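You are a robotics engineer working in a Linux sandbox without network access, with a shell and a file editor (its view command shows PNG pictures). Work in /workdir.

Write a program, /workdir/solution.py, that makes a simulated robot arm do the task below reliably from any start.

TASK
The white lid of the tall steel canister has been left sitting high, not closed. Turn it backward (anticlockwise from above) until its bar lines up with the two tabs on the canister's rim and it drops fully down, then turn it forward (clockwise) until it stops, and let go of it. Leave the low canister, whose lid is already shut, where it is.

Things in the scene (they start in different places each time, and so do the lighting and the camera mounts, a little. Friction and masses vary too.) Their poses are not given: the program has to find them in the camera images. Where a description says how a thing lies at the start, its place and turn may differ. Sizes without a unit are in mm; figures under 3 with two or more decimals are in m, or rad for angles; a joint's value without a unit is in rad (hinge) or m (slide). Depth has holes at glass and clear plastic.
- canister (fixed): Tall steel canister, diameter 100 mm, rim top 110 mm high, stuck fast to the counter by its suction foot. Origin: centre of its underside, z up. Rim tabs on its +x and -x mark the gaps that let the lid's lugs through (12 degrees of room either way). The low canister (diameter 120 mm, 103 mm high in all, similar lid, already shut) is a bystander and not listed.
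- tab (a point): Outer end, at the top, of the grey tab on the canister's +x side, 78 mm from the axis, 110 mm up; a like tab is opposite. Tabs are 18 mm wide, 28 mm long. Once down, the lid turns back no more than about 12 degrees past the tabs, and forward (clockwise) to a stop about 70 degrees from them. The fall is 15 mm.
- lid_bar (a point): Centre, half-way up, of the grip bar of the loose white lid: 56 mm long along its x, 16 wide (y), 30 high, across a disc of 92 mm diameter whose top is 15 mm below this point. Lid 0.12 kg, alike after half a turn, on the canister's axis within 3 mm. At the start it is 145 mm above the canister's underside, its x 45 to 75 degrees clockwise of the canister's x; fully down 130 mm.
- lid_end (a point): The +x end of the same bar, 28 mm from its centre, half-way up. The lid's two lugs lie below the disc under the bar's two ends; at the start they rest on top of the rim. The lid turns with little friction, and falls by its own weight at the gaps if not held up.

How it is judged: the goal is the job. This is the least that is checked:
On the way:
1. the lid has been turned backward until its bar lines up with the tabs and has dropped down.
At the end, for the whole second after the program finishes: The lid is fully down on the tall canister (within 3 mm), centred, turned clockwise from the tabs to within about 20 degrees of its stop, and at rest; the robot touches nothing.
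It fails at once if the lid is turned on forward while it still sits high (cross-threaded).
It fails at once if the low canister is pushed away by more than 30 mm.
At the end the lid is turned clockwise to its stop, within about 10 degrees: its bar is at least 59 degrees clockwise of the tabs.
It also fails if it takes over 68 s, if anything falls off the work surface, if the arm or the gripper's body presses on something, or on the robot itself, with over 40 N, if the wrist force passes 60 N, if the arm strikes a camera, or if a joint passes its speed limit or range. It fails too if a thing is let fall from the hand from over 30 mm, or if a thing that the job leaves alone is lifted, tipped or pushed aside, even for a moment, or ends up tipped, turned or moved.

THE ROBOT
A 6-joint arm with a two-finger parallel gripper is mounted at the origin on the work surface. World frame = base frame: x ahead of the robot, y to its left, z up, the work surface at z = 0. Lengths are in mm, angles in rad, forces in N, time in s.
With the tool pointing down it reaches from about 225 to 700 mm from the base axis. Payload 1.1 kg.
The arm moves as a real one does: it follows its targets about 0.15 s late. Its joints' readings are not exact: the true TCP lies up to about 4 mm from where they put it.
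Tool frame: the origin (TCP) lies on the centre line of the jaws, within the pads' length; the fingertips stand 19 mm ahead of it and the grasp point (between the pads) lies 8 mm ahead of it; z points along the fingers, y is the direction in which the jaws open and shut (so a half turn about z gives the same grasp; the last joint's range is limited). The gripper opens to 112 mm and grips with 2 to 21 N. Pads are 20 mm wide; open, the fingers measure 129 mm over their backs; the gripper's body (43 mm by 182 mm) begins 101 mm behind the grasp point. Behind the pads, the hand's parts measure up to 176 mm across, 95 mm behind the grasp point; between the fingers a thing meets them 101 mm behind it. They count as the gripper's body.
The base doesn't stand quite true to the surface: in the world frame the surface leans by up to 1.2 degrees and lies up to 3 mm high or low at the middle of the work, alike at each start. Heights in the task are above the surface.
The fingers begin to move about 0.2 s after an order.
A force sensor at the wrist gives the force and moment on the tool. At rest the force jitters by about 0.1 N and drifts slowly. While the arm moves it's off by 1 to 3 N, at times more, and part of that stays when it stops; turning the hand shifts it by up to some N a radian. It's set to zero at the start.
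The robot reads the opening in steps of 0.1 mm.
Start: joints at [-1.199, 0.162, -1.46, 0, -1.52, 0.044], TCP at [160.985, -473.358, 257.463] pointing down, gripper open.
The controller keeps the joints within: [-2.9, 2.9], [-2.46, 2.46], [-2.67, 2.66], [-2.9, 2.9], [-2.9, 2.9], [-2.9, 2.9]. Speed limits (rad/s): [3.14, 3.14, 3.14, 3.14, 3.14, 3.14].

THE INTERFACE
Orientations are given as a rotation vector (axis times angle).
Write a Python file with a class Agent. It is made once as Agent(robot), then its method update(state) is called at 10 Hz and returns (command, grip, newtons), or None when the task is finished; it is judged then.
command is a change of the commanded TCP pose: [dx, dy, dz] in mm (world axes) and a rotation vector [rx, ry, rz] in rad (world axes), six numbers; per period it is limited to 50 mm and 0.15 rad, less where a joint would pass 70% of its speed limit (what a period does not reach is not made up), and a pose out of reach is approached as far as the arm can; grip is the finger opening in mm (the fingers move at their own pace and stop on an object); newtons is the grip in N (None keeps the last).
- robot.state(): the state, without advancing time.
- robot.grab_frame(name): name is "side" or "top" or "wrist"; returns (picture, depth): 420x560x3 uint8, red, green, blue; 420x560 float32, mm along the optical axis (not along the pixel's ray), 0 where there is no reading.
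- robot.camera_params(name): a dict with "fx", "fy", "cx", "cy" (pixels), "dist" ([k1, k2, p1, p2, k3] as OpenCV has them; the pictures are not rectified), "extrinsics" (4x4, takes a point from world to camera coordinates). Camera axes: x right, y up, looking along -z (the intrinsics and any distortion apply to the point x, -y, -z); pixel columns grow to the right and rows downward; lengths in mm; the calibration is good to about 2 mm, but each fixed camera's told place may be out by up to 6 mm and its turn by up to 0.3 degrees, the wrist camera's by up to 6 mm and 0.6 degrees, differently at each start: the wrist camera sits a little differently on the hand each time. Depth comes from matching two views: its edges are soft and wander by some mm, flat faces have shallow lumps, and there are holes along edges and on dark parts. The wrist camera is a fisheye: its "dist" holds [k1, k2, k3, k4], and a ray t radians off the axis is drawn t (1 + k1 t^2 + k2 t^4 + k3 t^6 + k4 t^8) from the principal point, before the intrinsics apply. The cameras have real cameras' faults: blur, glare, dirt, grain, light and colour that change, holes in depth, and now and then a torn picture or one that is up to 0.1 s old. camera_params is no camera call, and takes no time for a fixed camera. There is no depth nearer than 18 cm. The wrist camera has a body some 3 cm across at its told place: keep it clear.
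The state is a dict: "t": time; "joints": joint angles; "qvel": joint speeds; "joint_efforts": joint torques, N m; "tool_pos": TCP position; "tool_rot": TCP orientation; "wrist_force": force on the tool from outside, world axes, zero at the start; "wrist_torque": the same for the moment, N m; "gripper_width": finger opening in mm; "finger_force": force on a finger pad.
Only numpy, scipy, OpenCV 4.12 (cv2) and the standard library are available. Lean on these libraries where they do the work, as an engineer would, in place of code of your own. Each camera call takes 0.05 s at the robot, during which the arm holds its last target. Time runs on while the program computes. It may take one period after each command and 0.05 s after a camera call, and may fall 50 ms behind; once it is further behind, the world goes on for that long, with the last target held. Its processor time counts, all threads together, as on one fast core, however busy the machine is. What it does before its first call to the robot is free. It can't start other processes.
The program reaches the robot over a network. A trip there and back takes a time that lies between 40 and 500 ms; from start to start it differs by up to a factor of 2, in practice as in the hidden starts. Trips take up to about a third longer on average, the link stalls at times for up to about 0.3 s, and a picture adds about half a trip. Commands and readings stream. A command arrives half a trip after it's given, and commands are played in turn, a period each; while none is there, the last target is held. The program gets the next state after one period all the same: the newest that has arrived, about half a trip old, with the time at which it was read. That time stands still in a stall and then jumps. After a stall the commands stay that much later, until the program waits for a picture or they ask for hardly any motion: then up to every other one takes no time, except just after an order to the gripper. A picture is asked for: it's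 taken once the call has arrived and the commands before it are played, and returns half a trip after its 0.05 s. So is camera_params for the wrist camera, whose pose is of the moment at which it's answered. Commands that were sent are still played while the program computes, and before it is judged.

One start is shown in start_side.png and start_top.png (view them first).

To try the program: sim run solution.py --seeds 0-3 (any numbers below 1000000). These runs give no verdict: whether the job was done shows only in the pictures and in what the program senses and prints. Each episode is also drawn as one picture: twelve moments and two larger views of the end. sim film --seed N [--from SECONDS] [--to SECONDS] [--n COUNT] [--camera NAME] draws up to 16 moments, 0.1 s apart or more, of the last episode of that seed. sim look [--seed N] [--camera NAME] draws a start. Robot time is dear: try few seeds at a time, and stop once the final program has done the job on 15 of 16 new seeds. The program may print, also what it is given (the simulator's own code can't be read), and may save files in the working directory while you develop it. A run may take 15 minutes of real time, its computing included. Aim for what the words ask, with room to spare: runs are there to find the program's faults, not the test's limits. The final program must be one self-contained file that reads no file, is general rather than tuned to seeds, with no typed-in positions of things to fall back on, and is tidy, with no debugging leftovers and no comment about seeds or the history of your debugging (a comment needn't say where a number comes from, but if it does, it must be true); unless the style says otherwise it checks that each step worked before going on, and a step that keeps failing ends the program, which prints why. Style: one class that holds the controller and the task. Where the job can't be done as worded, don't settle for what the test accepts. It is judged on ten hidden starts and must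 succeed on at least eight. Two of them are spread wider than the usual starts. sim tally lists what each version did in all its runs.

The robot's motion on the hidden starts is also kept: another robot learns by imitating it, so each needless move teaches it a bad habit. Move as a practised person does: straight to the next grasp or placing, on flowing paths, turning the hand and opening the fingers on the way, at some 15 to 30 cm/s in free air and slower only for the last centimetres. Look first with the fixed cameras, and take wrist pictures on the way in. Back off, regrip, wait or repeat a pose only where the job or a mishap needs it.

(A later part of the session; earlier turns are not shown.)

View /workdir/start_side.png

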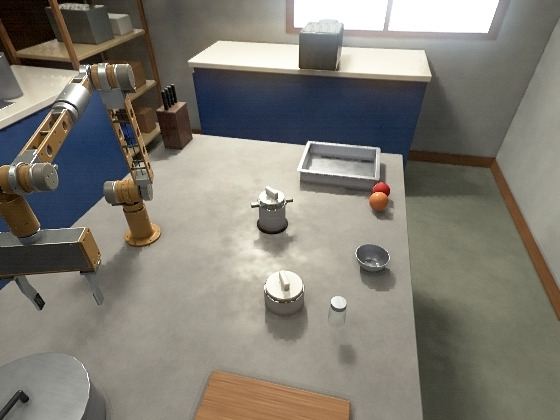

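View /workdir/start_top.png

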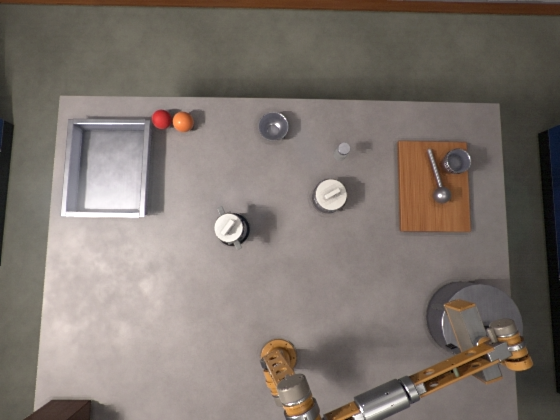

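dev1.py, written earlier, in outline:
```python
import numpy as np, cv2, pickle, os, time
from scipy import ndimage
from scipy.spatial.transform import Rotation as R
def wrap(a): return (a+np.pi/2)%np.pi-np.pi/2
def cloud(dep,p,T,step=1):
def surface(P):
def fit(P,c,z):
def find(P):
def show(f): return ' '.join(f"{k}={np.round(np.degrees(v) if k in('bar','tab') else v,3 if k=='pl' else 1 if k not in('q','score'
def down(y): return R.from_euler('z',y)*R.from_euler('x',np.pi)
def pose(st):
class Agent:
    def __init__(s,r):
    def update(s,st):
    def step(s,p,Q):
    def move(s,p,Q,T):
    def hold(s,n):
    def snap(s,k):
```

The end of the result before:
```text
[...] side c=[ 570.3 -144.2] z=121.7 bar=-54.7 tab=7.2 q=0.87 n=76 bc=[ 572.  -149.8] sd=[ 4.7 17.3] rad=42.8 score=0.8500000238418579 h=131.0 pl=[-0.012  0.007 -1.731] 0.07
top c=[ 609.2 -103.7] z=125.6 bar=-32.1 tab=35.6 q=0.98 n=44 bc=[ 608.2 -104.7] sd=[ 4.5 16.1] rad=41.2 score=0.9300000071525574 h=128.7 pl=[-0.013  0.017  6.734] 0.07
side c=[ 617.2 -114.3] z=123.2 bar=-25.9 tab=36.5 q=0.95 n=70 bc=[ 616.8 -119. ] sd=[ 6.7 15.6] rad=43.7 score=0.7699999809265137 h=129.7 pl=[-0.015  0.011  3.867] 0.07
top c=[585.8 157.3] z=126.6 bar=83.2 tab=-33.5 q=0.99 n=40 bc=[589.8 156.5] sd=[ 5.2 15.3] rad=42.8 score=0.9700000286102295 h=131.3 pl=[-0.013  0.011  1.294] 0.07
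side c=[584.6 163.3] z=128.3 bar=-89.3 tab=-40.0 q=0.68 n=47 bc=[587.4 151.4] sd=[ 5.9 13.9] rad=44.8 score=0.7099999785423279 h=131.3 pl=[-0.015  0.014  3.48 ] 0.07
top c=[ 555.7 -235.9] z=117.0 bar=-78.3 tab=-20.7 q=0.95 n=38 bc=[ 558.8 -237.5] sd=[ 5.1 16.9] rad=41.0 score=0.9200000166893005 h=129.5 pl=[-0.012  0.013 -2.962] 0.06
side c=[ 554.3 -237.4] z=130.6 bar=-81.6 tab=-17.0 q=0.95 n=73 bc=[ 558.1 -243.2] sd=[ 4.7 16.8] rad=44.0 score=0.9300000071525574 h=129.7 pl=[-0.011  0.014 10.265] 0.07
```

```bash
cd /workdir; sim run dev1.py --seeds 0-2; ls data pics
```

```text
seed 0: ran (23.63 s, 0.23 s of it while the program computed)
  peaks (forces smoothed over 0.04 s; joint_speed as a share of its limit): {'wrist_N': 7.83, 'joint_speed': 0.46}
  printed:
    top c=[526.2 257.4] z=138.7 bar=-84.0 tab=-40.0 q=0.94 n=49 bc=[527.1 260.4] sd=[ 4.6 14.8] rad=42.1 score=0.9800000190734863 h=129.4 pl=[-1.4000e-02  1.3000e-02  1.3051e+01]
    wr  c=[521.  264.2] z=135.3 bar=-87.2 tab=-38.4 q=0.96 n=1107 bc=[520.7 259. ] sd=[ 6.5 16.6] rad=47.3
    cmd-meas [-0.70959901  0.72364155 -1.69386811]
    end c=[524.7 262.4] z=120.5 bar=74.9 tab=-37.8 q=0.93 n=943 bc=[522.4 261.3] sd=[ 5.9 16.4] rad=51.4
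seed 1: ran (25.99 s, 0.23 s of it while the program computed)
  peaks (forces smoothed over 0.04 s; joint_speed as a share of its limit): {'wrist_N': 10.33, 'joint_speed': 0.48}
  printed:
    top c=[ 609.2 -103.7] z=125.6 bar=-32.1 tab=35.6 q=0.98 n=44 bc=[ 608.2 -104.7] sd=[ 4.5 16.1] rad=41.2 score=0.9300000071525574 h=128.7 pl=[-0.013  0.017  6.734]
    wr  c=[ 613.5 -107.1] z=128.7 bar=-29.5 tab=36.1 q=0.95 n=1198 bc=[ 614.3 -110.8] sd=[ 7.3 16.2] rad=47.5
    cmd-meas [-0.69918348  0.69830093 -1.70679873]
    end c=[ 613.  -108.4] z=113.9 bar=-24.6 tab=36.0 q=0.92 n=859 bc=[ 615.5 -108.5] sd=[ 5.5 15.9] rad=52.0
seed 2: ran (24.11 s, 0.26 s of it while the program computed)
  peaks (forces smoothed over 0.04 s; joint_speed as a share of its limit): {'wrist_N': 9.13, 'joint_speed': 0.52}
  printed:
    top c=[458.3 242.8] z=139.0 bar=81.7 tab=-31.5 q=0.99 n=32 bc=[460.6 242.1] sd=[ 5.  16.1] rad=41.7 score=0.9900000095367432 h=129.7 pl=[-9.0000e-03  1.2000e-02  1.0673e+01]
    wr  c=[455.2 249. ] z=132.0 bar=85.0 tab=-33.2 q=0.96 n=1238 bc=[453.3 246. ] sd=[ 6.3 16.5] rad=46.8
    cmd-meas [-0.66881971  0.6752697  -1.71114372]
    end c=[455.2 248.7] z=117.3 bar=80.9 tab=-33.8 q=0.91 n=937 bc=[454.5 247.8] sd=[ 5.9 16.3] rad=51.3
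seed 0 drawn, picture: /workdir/pics/film_9_0.png
seed 1 drawn, picture: /workdir/pics/film_9_1.png
seed 2 drawn, picture: /workdir/pics/film_9_2.png
3 run
data:
c0.pkl
c1.pkl
c2.pkl
c3.pkl
c4.pkl
c5.pkl
r13688930.pkl
r13689285.pkl
r13690933.pkl

pics:
film_9_0.png
film_9_1.png
film_9_2.png
look_1.png
v.png
```

```bash
cd /workdir; python3 -c "import matplotlib; print(matplotlib.__version__)"; cat > v3.py <<'E'
import glob,sys
from dev1 import *
np.set_printoptions(suppress=True,linewidth=200,precision=2)
rows=[]
for fn in sorted(glob.glob('data/r*.pkl')):
    d=pickle.load(open(fn,'rb'))
    r1=[];r2=[]
    for k in('hover','pre','grip','open'):
        im,dep,st=d[k]
        h=cv2.applyColorMap(np.clip((dep-170)/130*255,0,255).astype(np.uint8),cv2.COLORMAP_TURBO); h[dep==0]=0
        r1.append(im[110:410,60:460,::-1]); r2.append(h[110:410,60:460])
    rows+=[np.hstack(r1),np.hstack(r2)]
    print(fn, np.degrees(d['tabyaw']))
    for i,(ph,st,p,rv) in enumerate(d['log']):
        if (ph=='go' and i<28) or (i%2 and ph not in('creep',)): continue
        Q=R.from_rotvec(st['tool_rot'])
        if len(rows)<=4: print(ph,f"{st['t']:.2f}",st['tool_pos']-p,f"{np.degrees(R.from_rotvec(rv).as_euler('ZYX')[0]):.1f}",np.degrees(Q.as_euler('ZYX')[0]).round(1),'F',Q.inv().apply(st['wrist_force']),'M',(st['wrist_torque']*1000).round(),st['gripper_width'].__round__(1),round(st['finger_force'],1))
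cv2.imwrite('pics/v.png',np.vstack(rows))
E
python3 v3.py
```

View /workdir/pics/v.png

View /workdir/pics/film_9_0.png

```text
data/r13688930.pkl -33.23577667583866
go 3.57 [-40.39 -94.83   6.2 ] -98.1 -94.2 F [-0.23  0.23 -0.31] M [ 34. -19.   2.] 50.0 0.0
go 3.77 [-23.32 -52.35   4.23] -98.3 -96.0 F [-0.2   1.14  0.05] M [ 35. -26.  17.] 50.0 0.0
go 3.93 [-12.53 -25.3    2.93] -98.3 -97.0 F [ 0.09 -0.22 -0.37] M [ 34. -18.  16.] 50.0 0.0
go 4.72 [ 0.75 -0.85  1.72] -98.3 -98.2 F [ 0.75  0.09 -0.25] M [ 15. -18.  12.] 50.0 0.0
go 4.92 [ 0.76 -0.83  1.72] -98.3 -98.2 F [ 0.75  0.17 -0.24] M [25.  3. 17.] 50.0 0.0
down 5.10 [ 0.77 -0.85  2.04] -98.3 -98.2 F [ 0.71  0.05 -0.17] M [ 7.  2. 12.] 50.0 0.0
down 5.94 [ 0.84 -0.99  8.44] -97.9 -98.2 F [ 0.56  0.29 -0.28] M [20. -5.  0.] 50.0 0.0
down 6.12 [ 1.19 -1.74 24.23] -97.1 -98.1 F [ 0.72  0.27 -0.22] M [18. -4.  8.] 50.0 0.0
down 6.33 [ 1.97 -2.46 43.93] -96.1 -98.1 F [ 0.76  0.12 -0.11] M [ 22. -16.  17.] 50.0 0.0
down 6.54 [ 2.85 -2.29 50.83] -95.3 -97.6 F [ 0.89 -0.35  0.08] M [17. -5.  7.] 50.0 0.0
down 6.73 [ 1.82 -2.5  43.31] -95.0 -97.0 F [ 0.35 -0.55  0.29] M [ 32. -10.   2.] 50.0 0.0
down 6.93 [ 1.24 -1.74 24.1 ] -95.0 -96.0 F [ 0.65  0.13 -0.63] M [ 15. -17.  33.] 50.0 0.0
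down 7.13 [ 0.89 -1.05  9.36] -95.0 -95.3 F [ 0.6  -0.28 -0.13] M [14. -3. 25.] 50.0 0.0
close 7.88 [ 0.75 -0.71  1.78] -95.0 -94.9 F [ 0.66  0.48 -0.04] M [  7. -20.   7.] 50.0 0.0
close 8.07 [ 0.72 -0.72  1.73] -95.0 -94.9 F [ 0.45  0.45 -0.1 ] M [25.  9.  2.] 50.0 0.0
close 8.28 [ 0.73 -0.73  1.72] -95.0 -94.9 F [ 0.51  0.33 -0.08] M [ 10. -11.  16.] 50.0 0.0
close 8.49 [ 0.74 -0.73  1.7 ] -95.0 -94.9 F [ 0.57  0.3  -0.02] M [ 12. -12.   1.] 28.9 0.0
close 8.65 [-0.41 -1.28  1.77] -95.0 -94.8 F [ 0.65  0.22 -0.3 ] M [27. -2.  4.] 16.0 8.0
close 8.87 [-0.41 -1.3   1.75] -95.0 -94.9 F [ 0.57  0.27 -0.44] M [10. 15.  9.] 16.0 8.0
close 9.06 [-0.42 -1.28  1.75] -95.0 -94.9 F [ 0.65  0.32 -0.36] M [35.  5.  9.] 16.0 8.0
back 9.29 [-0.42 -1.28  1.75] -94.9 -94.9 F [ 0.67  0.28 -0.21] M [26. 10. 10.] 16.0 8.0
back 10.08 [-0.42 -1.28  1.75] -93.4 -94.9 F [ 0.62  0.24 -0.41] M [33. -2.  9.] 16.0 8.0
back 10.23 [-0.42 -1.28  1.75] -88.6 -94.9 F [ 0.68  0.4  -0.26] M [35. -3. 12.] 16.0 8.0
back 10.45 [-0.41 -1.27  1.74] -80.5 -94.8 F [ 0.78  0.54 -0.37] M [17. 50. -7.] 16.0 8.0
back 10.68 [ 0.36 -0.82  1.75] -69.9 -93.0 F [ 0.38  0.36 -0.28] M [  4.  51. -18.] 16.0 8.0
back 10.88 [ 0.68 -0.8   1.75] -58.4 -88.6 F [ 0.45  0.71 -1.05] M [ 40.  27. -28.] 16.0 8.0
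back 11.03 [ 0.86 -0.73  1.74] -47.8 -83.0 F [ 0.35  0.35 -1.5 ] M [ 49.   6. -19.] 16.0 8.0
back 11.28 [ 0.78 -0.9   1.72] -39.6 -70.0 F [-0.35  1.34 -3.39] M [-31. 219. -53.] 16.0 8.0
back 11.42 [ 0.62 -1.04  1.67] -34.9 -62.5 F [ 0.13  0.85 -4.56] M [-98. 372. -63.] 16.0 8.0
back 11.68 [ 0.44 -1.36  1.12] -33.3 -48.3 F [-0.33  1.14 -2.44] M [-136.  297.  -63.] 16.0 8.0
back 11.81 [ 0.42 -1.25  0.78] -33.2 -43.1 F [-0.2   0.45 -3.23] M [-83. 291. -70.] 16.0 8.0
back 12.08 [-0.04 -1.3  -1.  ] -33.2 -35.0 F [-0.41 -1.3   1.21] M [ 8. -3. -5.] 16.0 8.0
lower 12.28 [ 0.05 -1.19 -0.79] -33.2 -33.3 F [-0.18 -0.9   1.23] M [ 14.   7. -10.] 16.0 8.0
lower 13.05 [ 0.   -1.09  2.65] -33.2 -33.1 F [-0.85 -0.43  1.53] M [-80. 201. -12.] 16.0 8.0
lower 13.28 [ 0.01 -1.08  6.56] -33.2 -33.1 F [-0.96 -0.23  1.36] M [-96. 239. -10.] 16.0 8.0
lower 13.45 [ 0.01 -1.06 11.45] -33.2 -33.2 F [-1.36  0.47  1.2 ] M [-130.  367.    2.] 16.0 8.0
lower 13.68 [ 0.13 -0.96 15.24] -33.2 -33.4 F [-2.88  3.14 -0.67] M [-480. 1053.  -28.] 16.0 8.0
lower 13.79 [ 0.05 -0.91 15.34] -33.2 -33.3 F [-3.3   3.89 -0.72] M [-508. 1182.  -13.] 16.0 8.0
lower 14.05 [-0.15 -0.88 10.18] -33.2 -33.3 F [-3.69  3.7  -1.09] M [-501. 1257.   -8.] 16.0 8.0
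lower 14.23 [-0.24 -0.83  6.89] -33.2 -33.3 F [-3.99  3.82 -1.01] M [-498. 1260.  -17.] 16.0 8.0
lower 14.47 [-0.3  -0.81  5.12] -33.2 -33.3 F [-4.1   3.89 -1.14] M [-500. 1258.  -21.] 16.0 8.0
fwd 14.63 [-0.29 -0.8   5.06] -33.7 -33.3 F [-3.96  4.05 -1.43] M [-524. 1305.  -25.] 16.0 8.0
fwd 14.88 [-0.3  -0.8   5.06] -36.6 -33.3 F [-4.07  3.99 -1.34] M [-510. 1281.  -26.] 16.0 8.0
fwd 15.07 [-0.3  -0.82  5.05] -42.7 -33.3 F [-4.08  4.01 -1.39] M [-506. 1287.  -24.] 16.0 8.0
fwd 15.27 [-0.34 -0.7   5.05] -51.6 -33.6 F [-4.16  3.95 -1.33] M [-457. 1303.  -16.] 16.0 8.0
fwd 15.47 [-0.47 -0.29  4.39] -62.2 -36.6 F [-3.97  3.51 -0.09] M [-310. 1220.   24.] 16.0 8.0
fwd 15.66 [-0.38 -0.18  3.84] -72.8 -42.3 F [-3.11  2.78  0.81] M [-228. 1077.   16.] 16.0 8.0
fwd 15.88 [-0.23 -0.05  3.67] -81.8 -51.8 F [-2.64  3.15 -0.3 ] M [-167.  943.   27.] 16.0 8.0
fwd 16.07 [0.01 0.01 3.64] -87.9 -61.7 F [-1.55  2.97 -0.71] M [-193.  779.   60.] 16.0 8.0
fwd 16.26 [0.23 0.08 3.7 ] -90.7 -71.0 F [-0.36  2.92 -0.56] M [-210.  660.   56.] 16.0 8.0
fwd 16.46 [0.41 0.2  3.82] -91.2 -80.0 F [ 0.82  2.88 -0.45] M [-271.  604.   49.] 16.0 8.0
creep 16.57 [0.49 0.26 3.89] -92.2 -84.1 F [ 1.38  2.58 -0.75] M [-280.  565.   60.] 16.0 8.0
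creep 16.67 [0.52 0.31 3.92] -93.2 -86.6 F [ 1.23  2.56 -0.2 ] M [-294.  551.   42.] 16.0 8.0
creep 16.77 [0.55 0.34 3.94] -94.2 -88.7 F [ 1.72  2.78 -0.68] M [-295.  519.   56.] 16.0 8.0
creep 16.79 [0.57 0.34 3.94] -95.2 -88.9 F [ 1.77  2.54 -0.84] M [-300.  520.   71.] 16.0 8.0
creep 16.98 [0.88 0.3  3.56] -96.2 -90.6 F [ 1.45  2.45 -1.9 ] M [-231.  560.   47.] 16.0 8.0
creep 16.99 [0.92 0.31 3.48] -97.2 -90.7 F [ 1.39  2.34 -1.85] M [-223.  548.   46.] 16.0 8.0
creep 17.16 [1.23 0.16 3.  ] -98.2 -91.7 F [ 0.97  2.55 -2.69] M [-148.  528.   69.] 16.0 8.0
creep 17.27 [ 1.38 -0.03  2.83] -99.2 -92.5 F [ 0.79  1.89 -3.03] M [-147.  493.   93.] 16.0 8.0
creep 17.37 [ 1.5  -0.27  2.74] -100.2 -93.4 F [ 0.48  1.69 -3.3 ] M [-148.  471.   84.] 16.0 8.1
creep 17.44 [ 1.58 -0.45  2.68] -101.2 -94.1 F [ 1.11  1.65 -2.86] M [-146.  447.  111.] 16.1 8.1
creep 17.55 [ 1.43 -0.37  2.64] -102.2 -95.2 F [ 0.73  1.7  -3.79] M [-107.  464.  143.] 16.1 8.1
creep 17.67 [ 1.02 -0.2   2.62] -103.2 -96.3 F [ 0.61  3.01 -4.22] M [ -6. 626. 184.] 16.1 8.1
creep 17.77 [ 0.73 -0.09  2.62] -104.2 -97.4 F [ 0.46  3.8  -4.43] M [ 55. 775. 234.] 16.1 8.1
creep 17.83 [ 0.6  -0.06  2.59] -105.2 -98.0 F [ 0.26  4.23 -5.07] M [100. 841. 208.] 16.1 8.1
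creep 17.93 [ 0.53 -0.09  2.58] -106.2 -98.9 F [ 0.88  4.92 -5.47] M [105. 929. 236.] 16.3 8.2
creep 17.99 [ 0.42 -0.09  2.57] -107.2 -99.6 F [ 0.96  5.11 -5.75] M [127. 991. 233.] 16.4 8.2
creep 18.16 [ 0.13 -0.07  2.55] -108.2 -101.2 F [ 1.15  5.08 -5.94] M [ 144. 1093.  234.] 16.7 8.3
creep 18.20 [ 0.04 -0.05  2.55] -109.2 -101.6 F [ 1.26  5.44 -6.17] M [ 135. 1119.  265.] 16.7 8.4
creep 18.38 [-0.24 -0.05  2.54] -110.2 -103.4 F [ 1.5   5.95 -6.41] M [ 136. 1223.  275.] 17.1 8.5
creep 18.48 [-0.44 -0.03  2.53] -111.2 -104.3 F [ 1.48  6.37 -6.37] M [ 146. 1279.  277.] 17.3 8.6
creep 18.57 [-0.59 -0.05  2.52] -111.2 -105.3 F [ 1.74  6.58 -6.09] M [ 129. 1316.  286.] 17.4 8.7
creep 18.59 [-0.61 -0.07  2.51] -111.2 -105.5 F [ 2.05  6.75 -6.42] M [ 152. 1344.  264.] 17.6 8.7
creep 18.69 [-0.7  -0.13  2.5 ] -111.2 -106.5 F [ 2.67  6.21 -6.84] M [  96. 1335.  286.] 17.7 8.8
creep 18.87 [-0.79 -0.31  2.49] -111.2 -108.2 F [ 3.08  6.09 -6.5 ] M [   0. 1329.  315.] 18.3 9.2
creep 18.92 [-0.8  -0.36  2.5 ] -111.2 -108.7 F [ 3.38  6.26 -6.51] M [ -41. 1329.  328.] 18.4 9.3
open 18.97 [-0.82 -0.42  2.48] -111.2 -109.2 F [ 3.42  6.12 -6.44] M [ -91. 1323.  336.] 18.6 9.4
open 19.24 [-0.88 -0.59  2.49] -111.2 -110.8 F [ 4.64  5.74 -6.71] M [-230. 1287.  356.] 19.2 9.9
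open 19.44 [-0.9  -0.63  2.49] -111.2 -110.9 F [ 4.52  5.54 -6.46] M [-223. 1287.  337.] 19.2 9.7
open 19.62 [-0.9  -0.63  2.49] -111.2 -110.9 F [ 4.59  5.76 -6.39] M [-241. 1292.  347.] 19.2 9.7
open 19.87 [2.99 0.04 0.61] -111.2 -111.3 F [0.95 0.74 0.1 ] M [  1. -22.  25.] 41.3 0.0
up 20.03 [ 1.99 -0.76 -0.15] -111.2 -111.3 F [ 1.04  0.45 -0.15] M [ 4. -6. 28.] 49.7 0.0
up 20.87 [  2.13  -0.74 -10.98] -111.2 -111.2 F [1.21 0.4  0.19] M [  2. -13.   2.] 50.0 0.0
up 21.08 [  2.13  -0.73 -34.56] -111.2 -111.2 F [0.96 0.44 0.23] M [  3. -14.  15.] 50.0 0.0
up 21.29 [  1.8   -0.93 -58.12] -111.2 -111.2 F [0.78 0.37 0.36] M [ 17. -25.  27.] 50.0 0.0
up 21.49 [  0.16  -1.89 -56.23] -111.2 -111.2 F [1.35 0.07 0.66] M [ 34. -12.  24.] 50.0 0.0
up 21.64 [  1.66  -1.01 -37.86] -111.2 -111.2 F [1.18 1.16 0.24] M [ 25. -20.  25.] 50.0 0.0
up 21.86 [  1.43  -0.7  -11.77] -111.2 -111.1 F [ 1.58 -0.25 -0.41] M [ 25. -23.  24.] 50.0 0.0
data/r13689285.pkl -38.38741313848908
go 3.48 [ -54.41 -105.8     7.  ] -83.9 -81.7 F [ 0.04 -1.43  0.74] M [  4. -67.   9.] 50.0 0.0
go 3.69 [-30.64 -56.32   4.67] -84.0 -82.7 F [ 0.96 -1.26 -0.03] M [ 18. -61.  -1.] 50.0 0.0
go 3.88 [-15.67 -25.25   3.13] -84.0 -83.2 F [ 0.03 -2.13 -0.09] M [ 26. -42.   7.] 50.0 0.0
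go 4.67 [ 0.49 -0.37  1.71] -84.0 -83.8 F [ 0.59 -1.39  0.41] M [  6. -62.   8.] 50.0 0.0
go 4.86 [ 0.53 -0.36  1.71] -84.0 -83.8 F [ 0.65 -1.35  0.37] M [-19. -40.  -9.] 50.0 0.0
down 5.07 [ 0.63 -0.55  2.01] -84.0 -83.8 F [ 0.72 -1.37  0.38] M [  3. -48.  -5.] 50.0 0.0
down 5.83 [ 0.98 -1.09  8.05] -84.3 -83.8 F [ 0.67 -1.37  0.28] M [ -3. -49.   5.] 50.0 0.0
down 5.99 [ 1.62 -1.92 22.98] -85.1 -83.8 F [ 0.49 -1.42  0.37] M [ -7. -52. -11.] 50.0 0.0
down 6.22 [ 2.6  -2.87 41.76] -86.1 -83.9 F [ 0.95 -1.28  0.04] M [ -5. -64.  -6.] 50.0 0.0
down 6.43 [ 3.62 -3.5  47.8 ] -86.9 -84.4 F [ 0.6  -1.14  0.09] M [-17. -62.  -1.] 50.0 0.0
down 6.58 [ 3.02 -3.54 41.2 ] -87.2 -85.1 F [ 0.96 -1.18  0.09] M [ -9. -53.   3.] 50.0 0.0
down 6.83 [ 1.53 -1.98 18.6 ] -87.2 -86.2 F [ 0.94 -2.02 -0.08] M [ -3. -61.  -4.] 50.0 0.0
down 7.02 [ 0.88 -1.15  6.91] -87.2 -86.8 F [ 0.72 -1.74  0.16] M [ -6. -48.   9.] 50.0 0.0
close 7.72 [ 0.75 -0.72  1.76] -87.2 -87.1 F [ 0.63 -1.96  0.09] M [-13. -78.  11.] 50.0 0.0
close 7.92 [ 0.72 -0.7   1.72] -87.2 -87.1 F [ 0.46 -2.08 -0.01] M [ -9. -73.   4.] 50.0 0.0
close 8.13 [ 0.72 -0.69  1.72] -87.2 -87.1 F [ 0.61 -2.2   0.29] M [-10. -82.   5.] 47.8 0.0
close 8.31 [ 0.7 -0.7  1.7] -87.2 -87.1 F [ 0.62 -2.07  0.06] M [ -4. -66.  -2.] 26.8 0.0
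close 8.52 [ 0.28 -0.81  1.72] -87.2 -87.1 F [ 0.45 -1.9  -0.08] M [ -4. -59.  -4.] 16.0 8.0
close 8.72 [ 0.28 -0.81  1.72] -87.2 -87.1 F [ 0.42 -2.03 -0.05] M [ 19. -65.   2.] 16.0 8.0
close 8.92 [ 0.28 -0.81  1.73] -87.2 -87.1 F [ 0.48 -1.89 -0.07] M [  9. -47.   2.] 16.0 8.0
back 9.12 [ 0.29 -0.81  1.73] -87.2 -87.1 F [ 0.36 -1.94 -0.21] M [ 12. -64. -10.] 16.0 8.0
back 9.86 [ 0.28 -0.81  1.72] -85.9 -87.1 F [ 0.45 -1.76 -0.01] M [ 12. -55.   6.] 16.0 8.0
back 10.04 [ 0.28 -0.82  1.72] -82.2 -87.1 F [ 0.48 -1.84 -0.17] M [ 23. -67. -13.] 16.0 8.0
back 10.25 [ 0.29 -0.83  1.72] -75.8 -86.8 F [ 0.53 -1.61 -0.23] M [  4. -58.  -6.] 16.0 8.0
back 10.38 [ 0.33 -0.82  1.72] -67.4 -85.9 F [ 0.63 -1.68 -0.03] M [  1. -65. -11.] 16.0 8.0
back 10.63 [ 0.6  -0.68  1.7 ] -58.3 -81.3 F [ 1.16 -1.53 -0.88] M [  5. -46. -11.] 16.0 8.0
back 10.84 [ 0.88 -0.59  1.69] -49.9 -74.4 F [ 0.51 -0.16 -0.88] M [ 31. -14. -11.] 16.0 8.0
back 11.06 [ 1.51 -0.27  1.68] -43.4 -65.3 F [-0.37  0.28 -2.25] M [ 53.  37. -32.] 16.0 8.0
back 11.26 [ 1.54 -0.47  1.5 ] -39.7 -56.4 F [-0.65  2.18 -2.69] M [ 32.  68. -37.] 16.0 8.0
back 11.46 [ 1.36 -0.58  1.21] -38.4 -48.5 F [-1.3   2.34 -2.1 ] M [ 36. 142. -32.] 16.0 8.0
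back 11.64 [-0.01 -1.07 -0.9 ] -38.4 -42.6 F [-2.58  3.4  -0.11] M [-14. 192.  18.] 16.0 8.0
back 11.86 [ 0.08 -0.92 -1.21] -38.4 -39.1 F [-2.99  2.97  0.83] M [  2. 148.  27.] 16.0 8.0
lower 12.01 [ 0.2  -0.9  -0.49] -38.4 -38.4 F [-2.8   2.98  1.4 ] M [ -9. 134.  18.] 16.0 8.0
lower 12.73 [ 0.38 -0.86  2.99] -38.4 -38.2 F [-3.25  2.85  1.14] M [  9. 149.  26.] 16.0 8.0
lower 12.97 [ 0.4  -0.86  6.87] -38.4 -38.3 F [-3.13  2.73  1.13] M [ 10. 142.  18.] 16.0 8.0
lower 13.17 [ 0.72 -0.67 11.78] -38.4 -38.3 F [-3.22  2.77  0.92] M [  2. 157.  18.] 16.0 8.0
lower 13.37 [ 0.88 -0.48 14.98] -38.4 -38.6 F [-3.99  4.06  0.58] M [-127.  496.   28.] 16.0 8.0
lower 13.57 [ 0.78 -0.51 13.04] -38.4 -38.4 F [-4.36  4.3   0.42] M [-122.  518.   15.] 16.0 8.0
lower 13.77 [ 0.79 -0.52  7.17] -38.4 -38.3 F [-3.83  4.07  0.17] M [-98. 422.  -6.] 16.0 8.0
lower 13.95 [ 0.79 -0.56  3.39] -38.4 -38.3 F [-4.21  4.13  0.44] M [-74. 417.  13.] 16.0 8.0
lower 14.18 [ 0.76 -0.59  2.84] -38.4 -38.3 F [-4.69  4.97 -1.92] M [-143.  612.   16.] 16.0 8.0
fwd 14.38 [ 0.76 -0.61  2.79] -38.9 -38.3 F [-4.76  5.57 -2.99] M [-194.  696.   11.] 16.0 8.0
fwd 14.51 [ 0.74 -0.63  2.74] -41.7 -38.3 F [-5.    5.73 -3.64] M [-200.  737.   -1.] 16.0 8.0
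fwd 14.75 [ 0.72 -0.64  2.66] -47.8 -38.3 F [-5.21  6.56 -4.76] M [-246.  836.  -15.] 16.0 8.0
fwd 14.97 [ 0.66 -0.35  2.61] -56.8 -39.1 F [-6.27  6.12 -5.44] M [-79. 947.  62.] 16.0 8.0
fwd 15.16 [0.59 0.07 2.6 ] -67.4 -42.2 F [-5.77  5.68 -5.66] M [-98. 877.  91.] 16.0 8.0
fwd 15.32 [0.79 0.09 2.59] -78.0 -47.2 F [-3.97  4.7  -6.07] M [-109.  741.  121.] 16.0 8.0
fwd 15.53 [1.15 0.15 2.56] -86.9 -56.2 F [-1.97  3.35 -6.38] M [-123.  567.   84.] 16.0 8.0
fwd 15.75 [1.61 0.27 2.53] -93.0 -67.2 F [ 0.11  0.81 -6.07] M [-150.  358.   79.] 16.0 8.1
fwd 15.97 [2.16 0.23 2.5 ] -95.9 -78.8 F [ 0.47 -0.98 -5.44] M [-171.  125.   48.] 16.1 8.1
fwd 16.16 [ 2.44 -0.09  2.48] -96.4 -86.6 F [ 1.23 -2.02 -5.34] M [-172.   79.   56.] 16.1 8.1
creep 16.27 [ 2.54 -0.28  2.47] -97.4 -90.1 F [ 1.68 -2.66 -5.59] M [-188.   72.   60.] 16.1 8.1
creep 16.34 [ 2.59 -0.4   2.45] -98.4 -92.0 F [ 1.56 -2.91 -5.58] M [-187.   44.   60.] 16.1 8.1
creep 16.40 [ 2.63 -0.46  2.46] -99.4 -93.1 F [ 1.65 -2.39 -5.65] M [-174.   57.   69.] 16.1 8.1
creep 16.57 [ 2.69 -0.6   2.45] -100.4 -95.1 F [ 1.19 -3.14 -5.43] M [-178.   51.   78.] 16.1 8.1
creep 16.64 [ 2.7  -0.61  2.45] -101.4 -95.4 F [ 1.1  -3.22 -5.56] M [-183.   46.   65.] 16.1 8.1
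creep 16.77 [ 2.71 -0.67  2.44] -102.4 -96.2 F [ 1.16 -3.21 -5.52] M [-187.   31.   62.] 16.1 8.1
creep 16.85 [ 2.72 -0.7   2.44] -103.4 -96.9 F [ 1.23 -3.59 -5.6 ] M [-182.   45.   56.] 16.1 8.1
creep 16.97 [ 2.74 -0.8   2.44] -104.4 -98.0 F [ 1.63 -3.52 -5.25] M [-196.   26.   74.] 16.1 8.1
creep 17.07 [ 2.77 -0.88  2.44] -105.4 -99.1 F [ 1.38 -3.88 -5.79] M [-189.   50.   56.] 16.1 8.1
creep 17.17 [ 2.81 -0.95  2.44] -106.4 -100.0 F [ 1.26 -3.74 -5.95] M [-187.   24.   53.] 16.1 8.1
creep 17.23 [ 2.84 -0.98  2.43] -107.4 -100.7 F [ 1.56 -4.02 -5.67] M [-210.   39.   62.] 16.1 8.1
creep 17.34 [ 2.72 -0.9   2.43] -108.4 -101.7 F [ 1.55 -3.93 -5.4 ] M [-228.   41.  118.] 16.1 8.1
creep 17.46 [ 2.29 -0.6   2.45] -109.4 -102.8 F [ 1.89 -3.64 -5.61] M [-266.  125.  121.] 16.1 8.1
creep 17.57 [ 1.86 -0.31  2.44] -110.4 -103.9 F [ 1.87 -3.05 -5.76] M [-282.  231.  137.] 16.1 8.1
creep 17.66 [ 1.59 -0.15  2.45] -111.4 -104.7 F [ 1.58 -2.49 -6.46] M [-238.  312.  160.] 16.1 8.1
creep 17.74 [ 1.34 -0.01  2.45] -112.4 -105.5 F [ 1.83 -1.94 -6.91] M [-174.  420.  193.] 16.1 8.1
creep 17.82 [1.13 0.08 2.46] -113.4 -106.3 F [ 1.61 -2.33 -6.94] M [-163.  496.  215.] 16.1 8.1
creep 17.97 [0.9  0.12 2.42] -114.4 -107.7 F [ 1.8  -1.88 -7.55] M [-154.  525.  220.] 16.4 8.2
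creep 18.07 [0.85 0.05 2.39] -115.4 -108.6 F [ 1.83 -2.2  -7.3 ] M [-184.  504.  255.] 16.6 8.4
creep 18.17 [ 0.82 -0.04  2.37] -116.4 -109.6 F [ 2.36 -2.54 -6.79] M [-227.  514.  286.] 16.8 8.6
creep 18.27 [ 0.77 -0.15  2.36] -116.4 -110.6 F [ 2.99 -2.75 -6.82] M [-311.  482.  284.] 17.1 8.7
creep 18.37 [ 0.76 -0.15  2.35] -116.4 -111.6 F [ 3.06 -3.16 -7.18] M [-320.  472.  290.] 17.4 8.9
creep 18.38 [ 0.76 -0.15  2.35] -116.4 -111.7 F [ 2.8  -3.22 -7.15] M [-346.  450.  311.] 17.4 8.9
creep 18.57 [ 0.71 -0.28  2.32] -116.4 -113.6 F [ 3.3  -3.32 -7.13] M [-402.  454.  311.] 18.0 9.2
creep 18.67 [ 0.71 -0.28  2.32] -116.4 -114.5 F [ 3.24 -3.56 -6.38] M [-380.  450.  328.] 18.3 9.4
open 18.75 [ 0.72 -0.21  2.31] -116.4 -115.0 F [ 2.9  -3.7  -6.24] M [-350.  405.  335.] 18.4 9.5
open 18.93 [ 0.72 -0.21  2.3 ] -116.4 -115.2 F [ 2.89 -3.72 -6.29] M [-340.  415.  372.] 18.6 9.7
open 19.17 [ 0.72 -0.22  2.29] -116.4 -115.2 F [ 2.74 -3.87 -6.25] M [-324.  414.  369.] 18.6 9.8
open 19.34 [ 0.89 -0.    2.06] -116.4 -115.6 F [ 1.84 -4.51 -1.18] M [-147.   65.   19.] 19.4 0.4
open 19.57 [-0.02 -0.69 -0.75] -116.4 -116.1 F [ 0.57 -5.86  0.03] M [ -84. -171.    8.] 45.8 0.0
up 19.76 [ 1.29 -0.32 -1.5 ] -116.4 -116.2 F [ 0.06 -5.91  0.19] M [ -84. -227.   24.] 50.0 0.0
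up 20.52 [  0.63  -0.81 -11.51] -116.4 -116.3 F [ 0.54 -5.61  0.07] M [ -91. -183.   12.] 50.0 0.0
up 20.70 [  0.6   -0.83 -35.07] -116.4 -116.3 F [ 0.41 -5.68  0.19] M [-102. -186.   19.] 50.0 0.0
up 20.89 [  0.47  -0.9  -57.57] -116.4 -116.3 F [ 0.78 -5.85  0.36] M [ -95. -175.   24.] 50.0 0.0
up 21.07 [  0.37  -0.95 -58.4 ] -116.4 -116.3 F [ 0.6  -6.31  0.6 ] M [ -85. -173.  -12.] 50.0 0.0
up 21.31 [  0.99  -0.63 -29.97] -116.4 -116.3 F [ 0.61 -5.13  0.56] M [ -92. -153.   23.] 50.0 0.0
up 21.48 [  1.06  -0.6  -10.13] -116.4 -116.3 F [ 0.8  -5.43  0.02] M [ -99. -181.    5.] 50.0 0.0
data/r13690933.pkl 36.09275285624351
Traceback (most recent call last):
  File "<string>", line 1, in <module>
    import matplotlib; print(matplotlib.__version__)
    ^^^^^^^^^^^^^^^^^
ModuleNotFoundError: No module named 'matplotlib'
```

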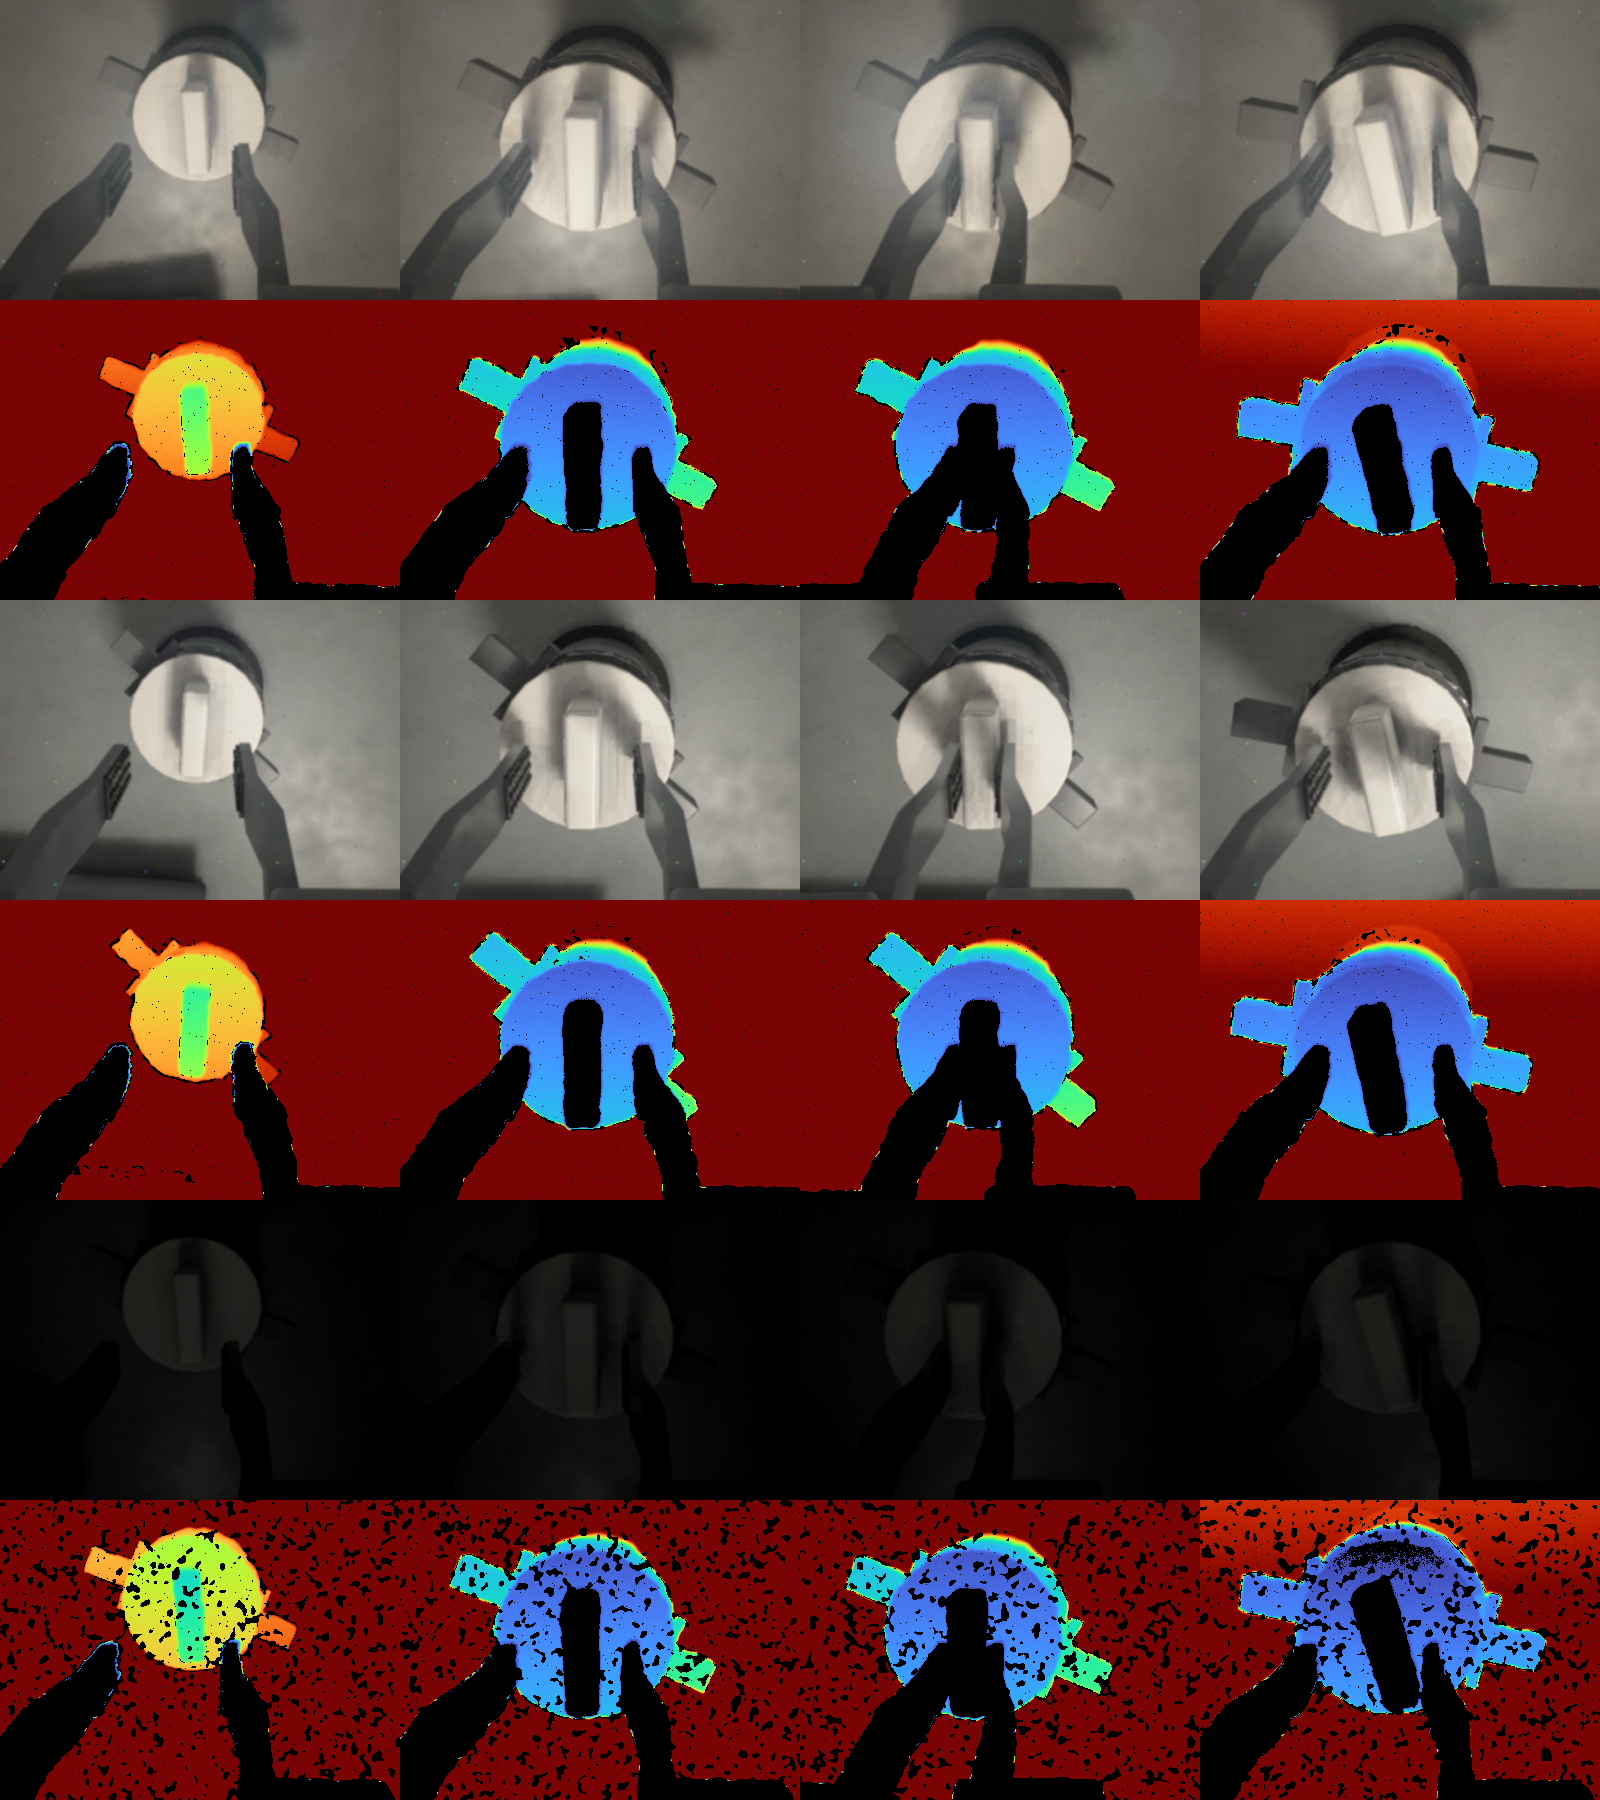

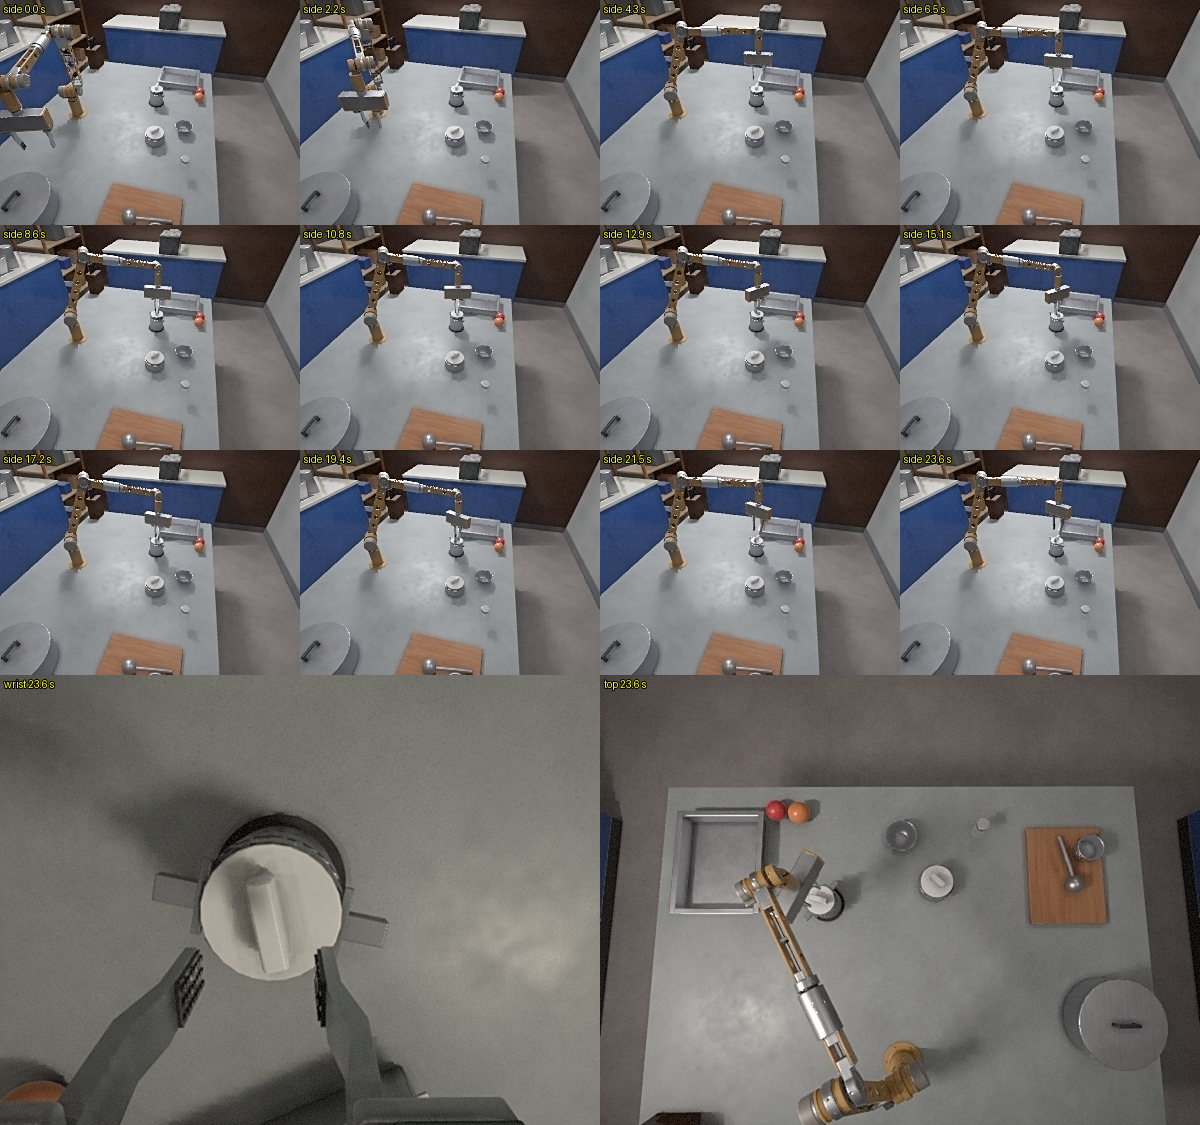

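```bash
cd /workdir; cat > fing.py <<'E'
import glob
from dev1 import *
from scipy.optimize import minimize
np.set_printoptions(suppress=True,linewidth=200,precision=2)
runs=[pickle.load(open(f,'rb')) for f in sorted(glob.glob('data/r*.pkl'))]
wp=runs[0]['wp']; he=runs[0]['he']
K=np.array([[wp['fx'],0,wp['cx']],[0,wp['fy'],wp['cy']],[0,0,1]])
def proj(p,he=he):
    c=(p-he[:3,3])@he[:3,:3]*[1,-1,-1]
    return cv2.fisheye.distortPoints((c[:,:2]/c[:,2:])[:,None],K,wp['dist'])[:,0]
def model(w,s,m):
    a,t,b,u=m[:4]
    return np.array([[x*hw,s*(w/2+y*th),z] for z,hw,th in((19,a,t),(-5,b,u)) for x in(-1,1) for y in(0,1)])
if __name__=='__main__':
  # ground truth for the camera's sideways offset: the canister's axis seen from several hand turns
  for d in runs:
    A=[];b=[]
    for k in('hover','pre','grip','tab','open','end'):
        im,dep,st=d[k]; T=pose(st); P=cloud(dep,wp,T@he); g=d['g']
        q=P[:,:2]-g['c']; r=np.hypot(*q.T); m=(r>58)&(r<90)&(abs(P[:,2]-g['z']+20)<5)
        e=np.array([np.cos(g['tab']),np.sin(g['tab'])]); n=np.array([-e[1],e[0]])
        m&=abs(q@n)<16
        out=[]
        for s in(1,-1):
            t=q[m&(s*q@e>0)]
            out+=[np.percentile(t@e,98 if s>0 else 2),np.percentile(t@n,[4,96]).mean(),len(t)] if len(t) else [np.nan]*3
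        c=g['c']+e*(out[0]+out[3])/2+n*(out[1]+out[4])/2
        print(k,np.array(out),c,round(np.degrees(g['tab']+np.arctan2(out[1]-out[4],138)),1),'yaw',np.degrees(np.arctan2(T[1,0],T[0,0])).round(1),'z',np.median(P[m,2]).round(1))
        if k in('tab','open') or (k=='grip'): A.append(np.c_[np.eye(2),-T[:2,:2]]); b.append(c)
    print('axis, cam offset',np.linalg.lstsq(np.vstack(A),np.hstack(b),rcond=None)[0],'top',d['f']['c'])
  rows=[]
  for d in runs:
    r=[]
    for k in ('hover','tab'):
        im,dep,st=d[k]
        h=cv2.applyColorMap(np.clip((dep-170)/130*255,0,255).astype(np.uint8),cv2.COLORMAP_TURBO); h[dep==0]=0
        for I in((h,im[...,::-1]) if k=='hover' else (im[...,::-1],)):
            I=cv2.resize(I,None,fx=3,fy=3,interpolation=0)
            for s in(-1,1):
                for u in proj(model(st['gripper_width'],s,(8,5,10,9))): cv2.circle(I,tuple((u*3+1).round().astype(int).tolist()),2,(255,0,255),-1)
            r.append(I[3*210:3*350,3*130:3*340])
    rows.append(np.hstack(r))
  cv2.imwrite('pics/v.png',np.vstack(rows))
E
python3 fing.py
```

View /workdir/pics/v.png

```text
hover [ 76.32  -1.74 605.   -78.61  -2.65 583.  ] [453.08 247.78] -32.9 yaw -98.2 z 111.3
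pre [  75.6    -1.72 1087.    -78.69   -2.59 1037.  ] [452.76 248.03] -32.9 yaw -94.9 z 111.3
grip [  75.92   -1.83 1096.    -78.67   -2.69 1039.  ] [452.85 247.86] -32.9 yaw -94.9 z 111.4
tab [  74.58   -6.5  1035.    -79.54   -4.07  456.  ] [450.27 245.93] -34.2 yaw -33.1 z 111.2
open [  77.52   -0.71 1364.    -77.38   -1.86 1254.  ] [454.59 247.88] -32.8 yaw -111.2 z 111.4
end [ 76.85  -1.44 650.   -77.49  -2.21 665.  ] [453.97 247.64] -32.9 yaw -111.1 z 111.4
axis, cam offset [453.46 244.36   3.55  -0.51] top [458.25 242.82]
hover [ 77.59  -2.05 697.   -76.62  -4.99 272.  ] [519.18 261.18] -37.2 yaw -83.8 z 114.5
pre [  78.02   -2.43 1274.    -76.26   -7.39  279.  ] [518.62 259.84] -36.3 yaw -87.1 z 114.3
grip [  78.13   -2.39 1294.    -75.5    -2.67  826.  ] [520.45 261.44] -38.3 yaw -87.1 z 114.8
tab [  77.55   -5.66 1196.    -77.32   -3.7   594.  ] [518.17 260.5 ] -39.2 yaw -38.2 z 114.3
open [  79.83   -0.52 1539.    -74.68   -0.54 1066.  ] [522.67 262.22] -38.4 yaw -116.3 z 115.2
end [ 79.75  -0.65 748.   -73.99  -0.5  528.  ] [522.88 262.  ] -38.4 yaw -116.3 z 115.0
axis, cam offset [521.33 258.44   3.59  -0.51] top [526.16 257.38]
hover [ 76.3   -2.09 695.   -78.27  -3.2  577.  ] [ 614.25 -109.82] 36.6 yaw -32.0 z 108.4
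pre [ 76.31  -3.11 972.   -78.66  -3.04 689.  ] [ 614.35 -110.29] 36.1 yaw -29.4 z 108.4
grip [  76.18   -3.05 1007.    -78.49   -3.18  871.  ] [ 614.39 -110.3 ] 36.1 yaw -29.5 z 108.5
tab [ 70.12  -3.4  667.   -81.66   0.77 280.  ] [ 609.6  -111.57] 34.4 yaw 36.0 z 108.3
open [  77.19   -3.92 1356.    -77.29   -4.59 1066.  ] [ 615.95 -110.57] 36.4 yaw -41.3 z 108.8
end [ 75.69  -2.91 555.   -77.1   -3.71 506.  ] [ 614.87 -110.19] 36.4 yaw -41.8 z 108.6
axis, cam offset [ 613.22 -114.93    1.02    4.84] top [ 609.2  -103.66]
```

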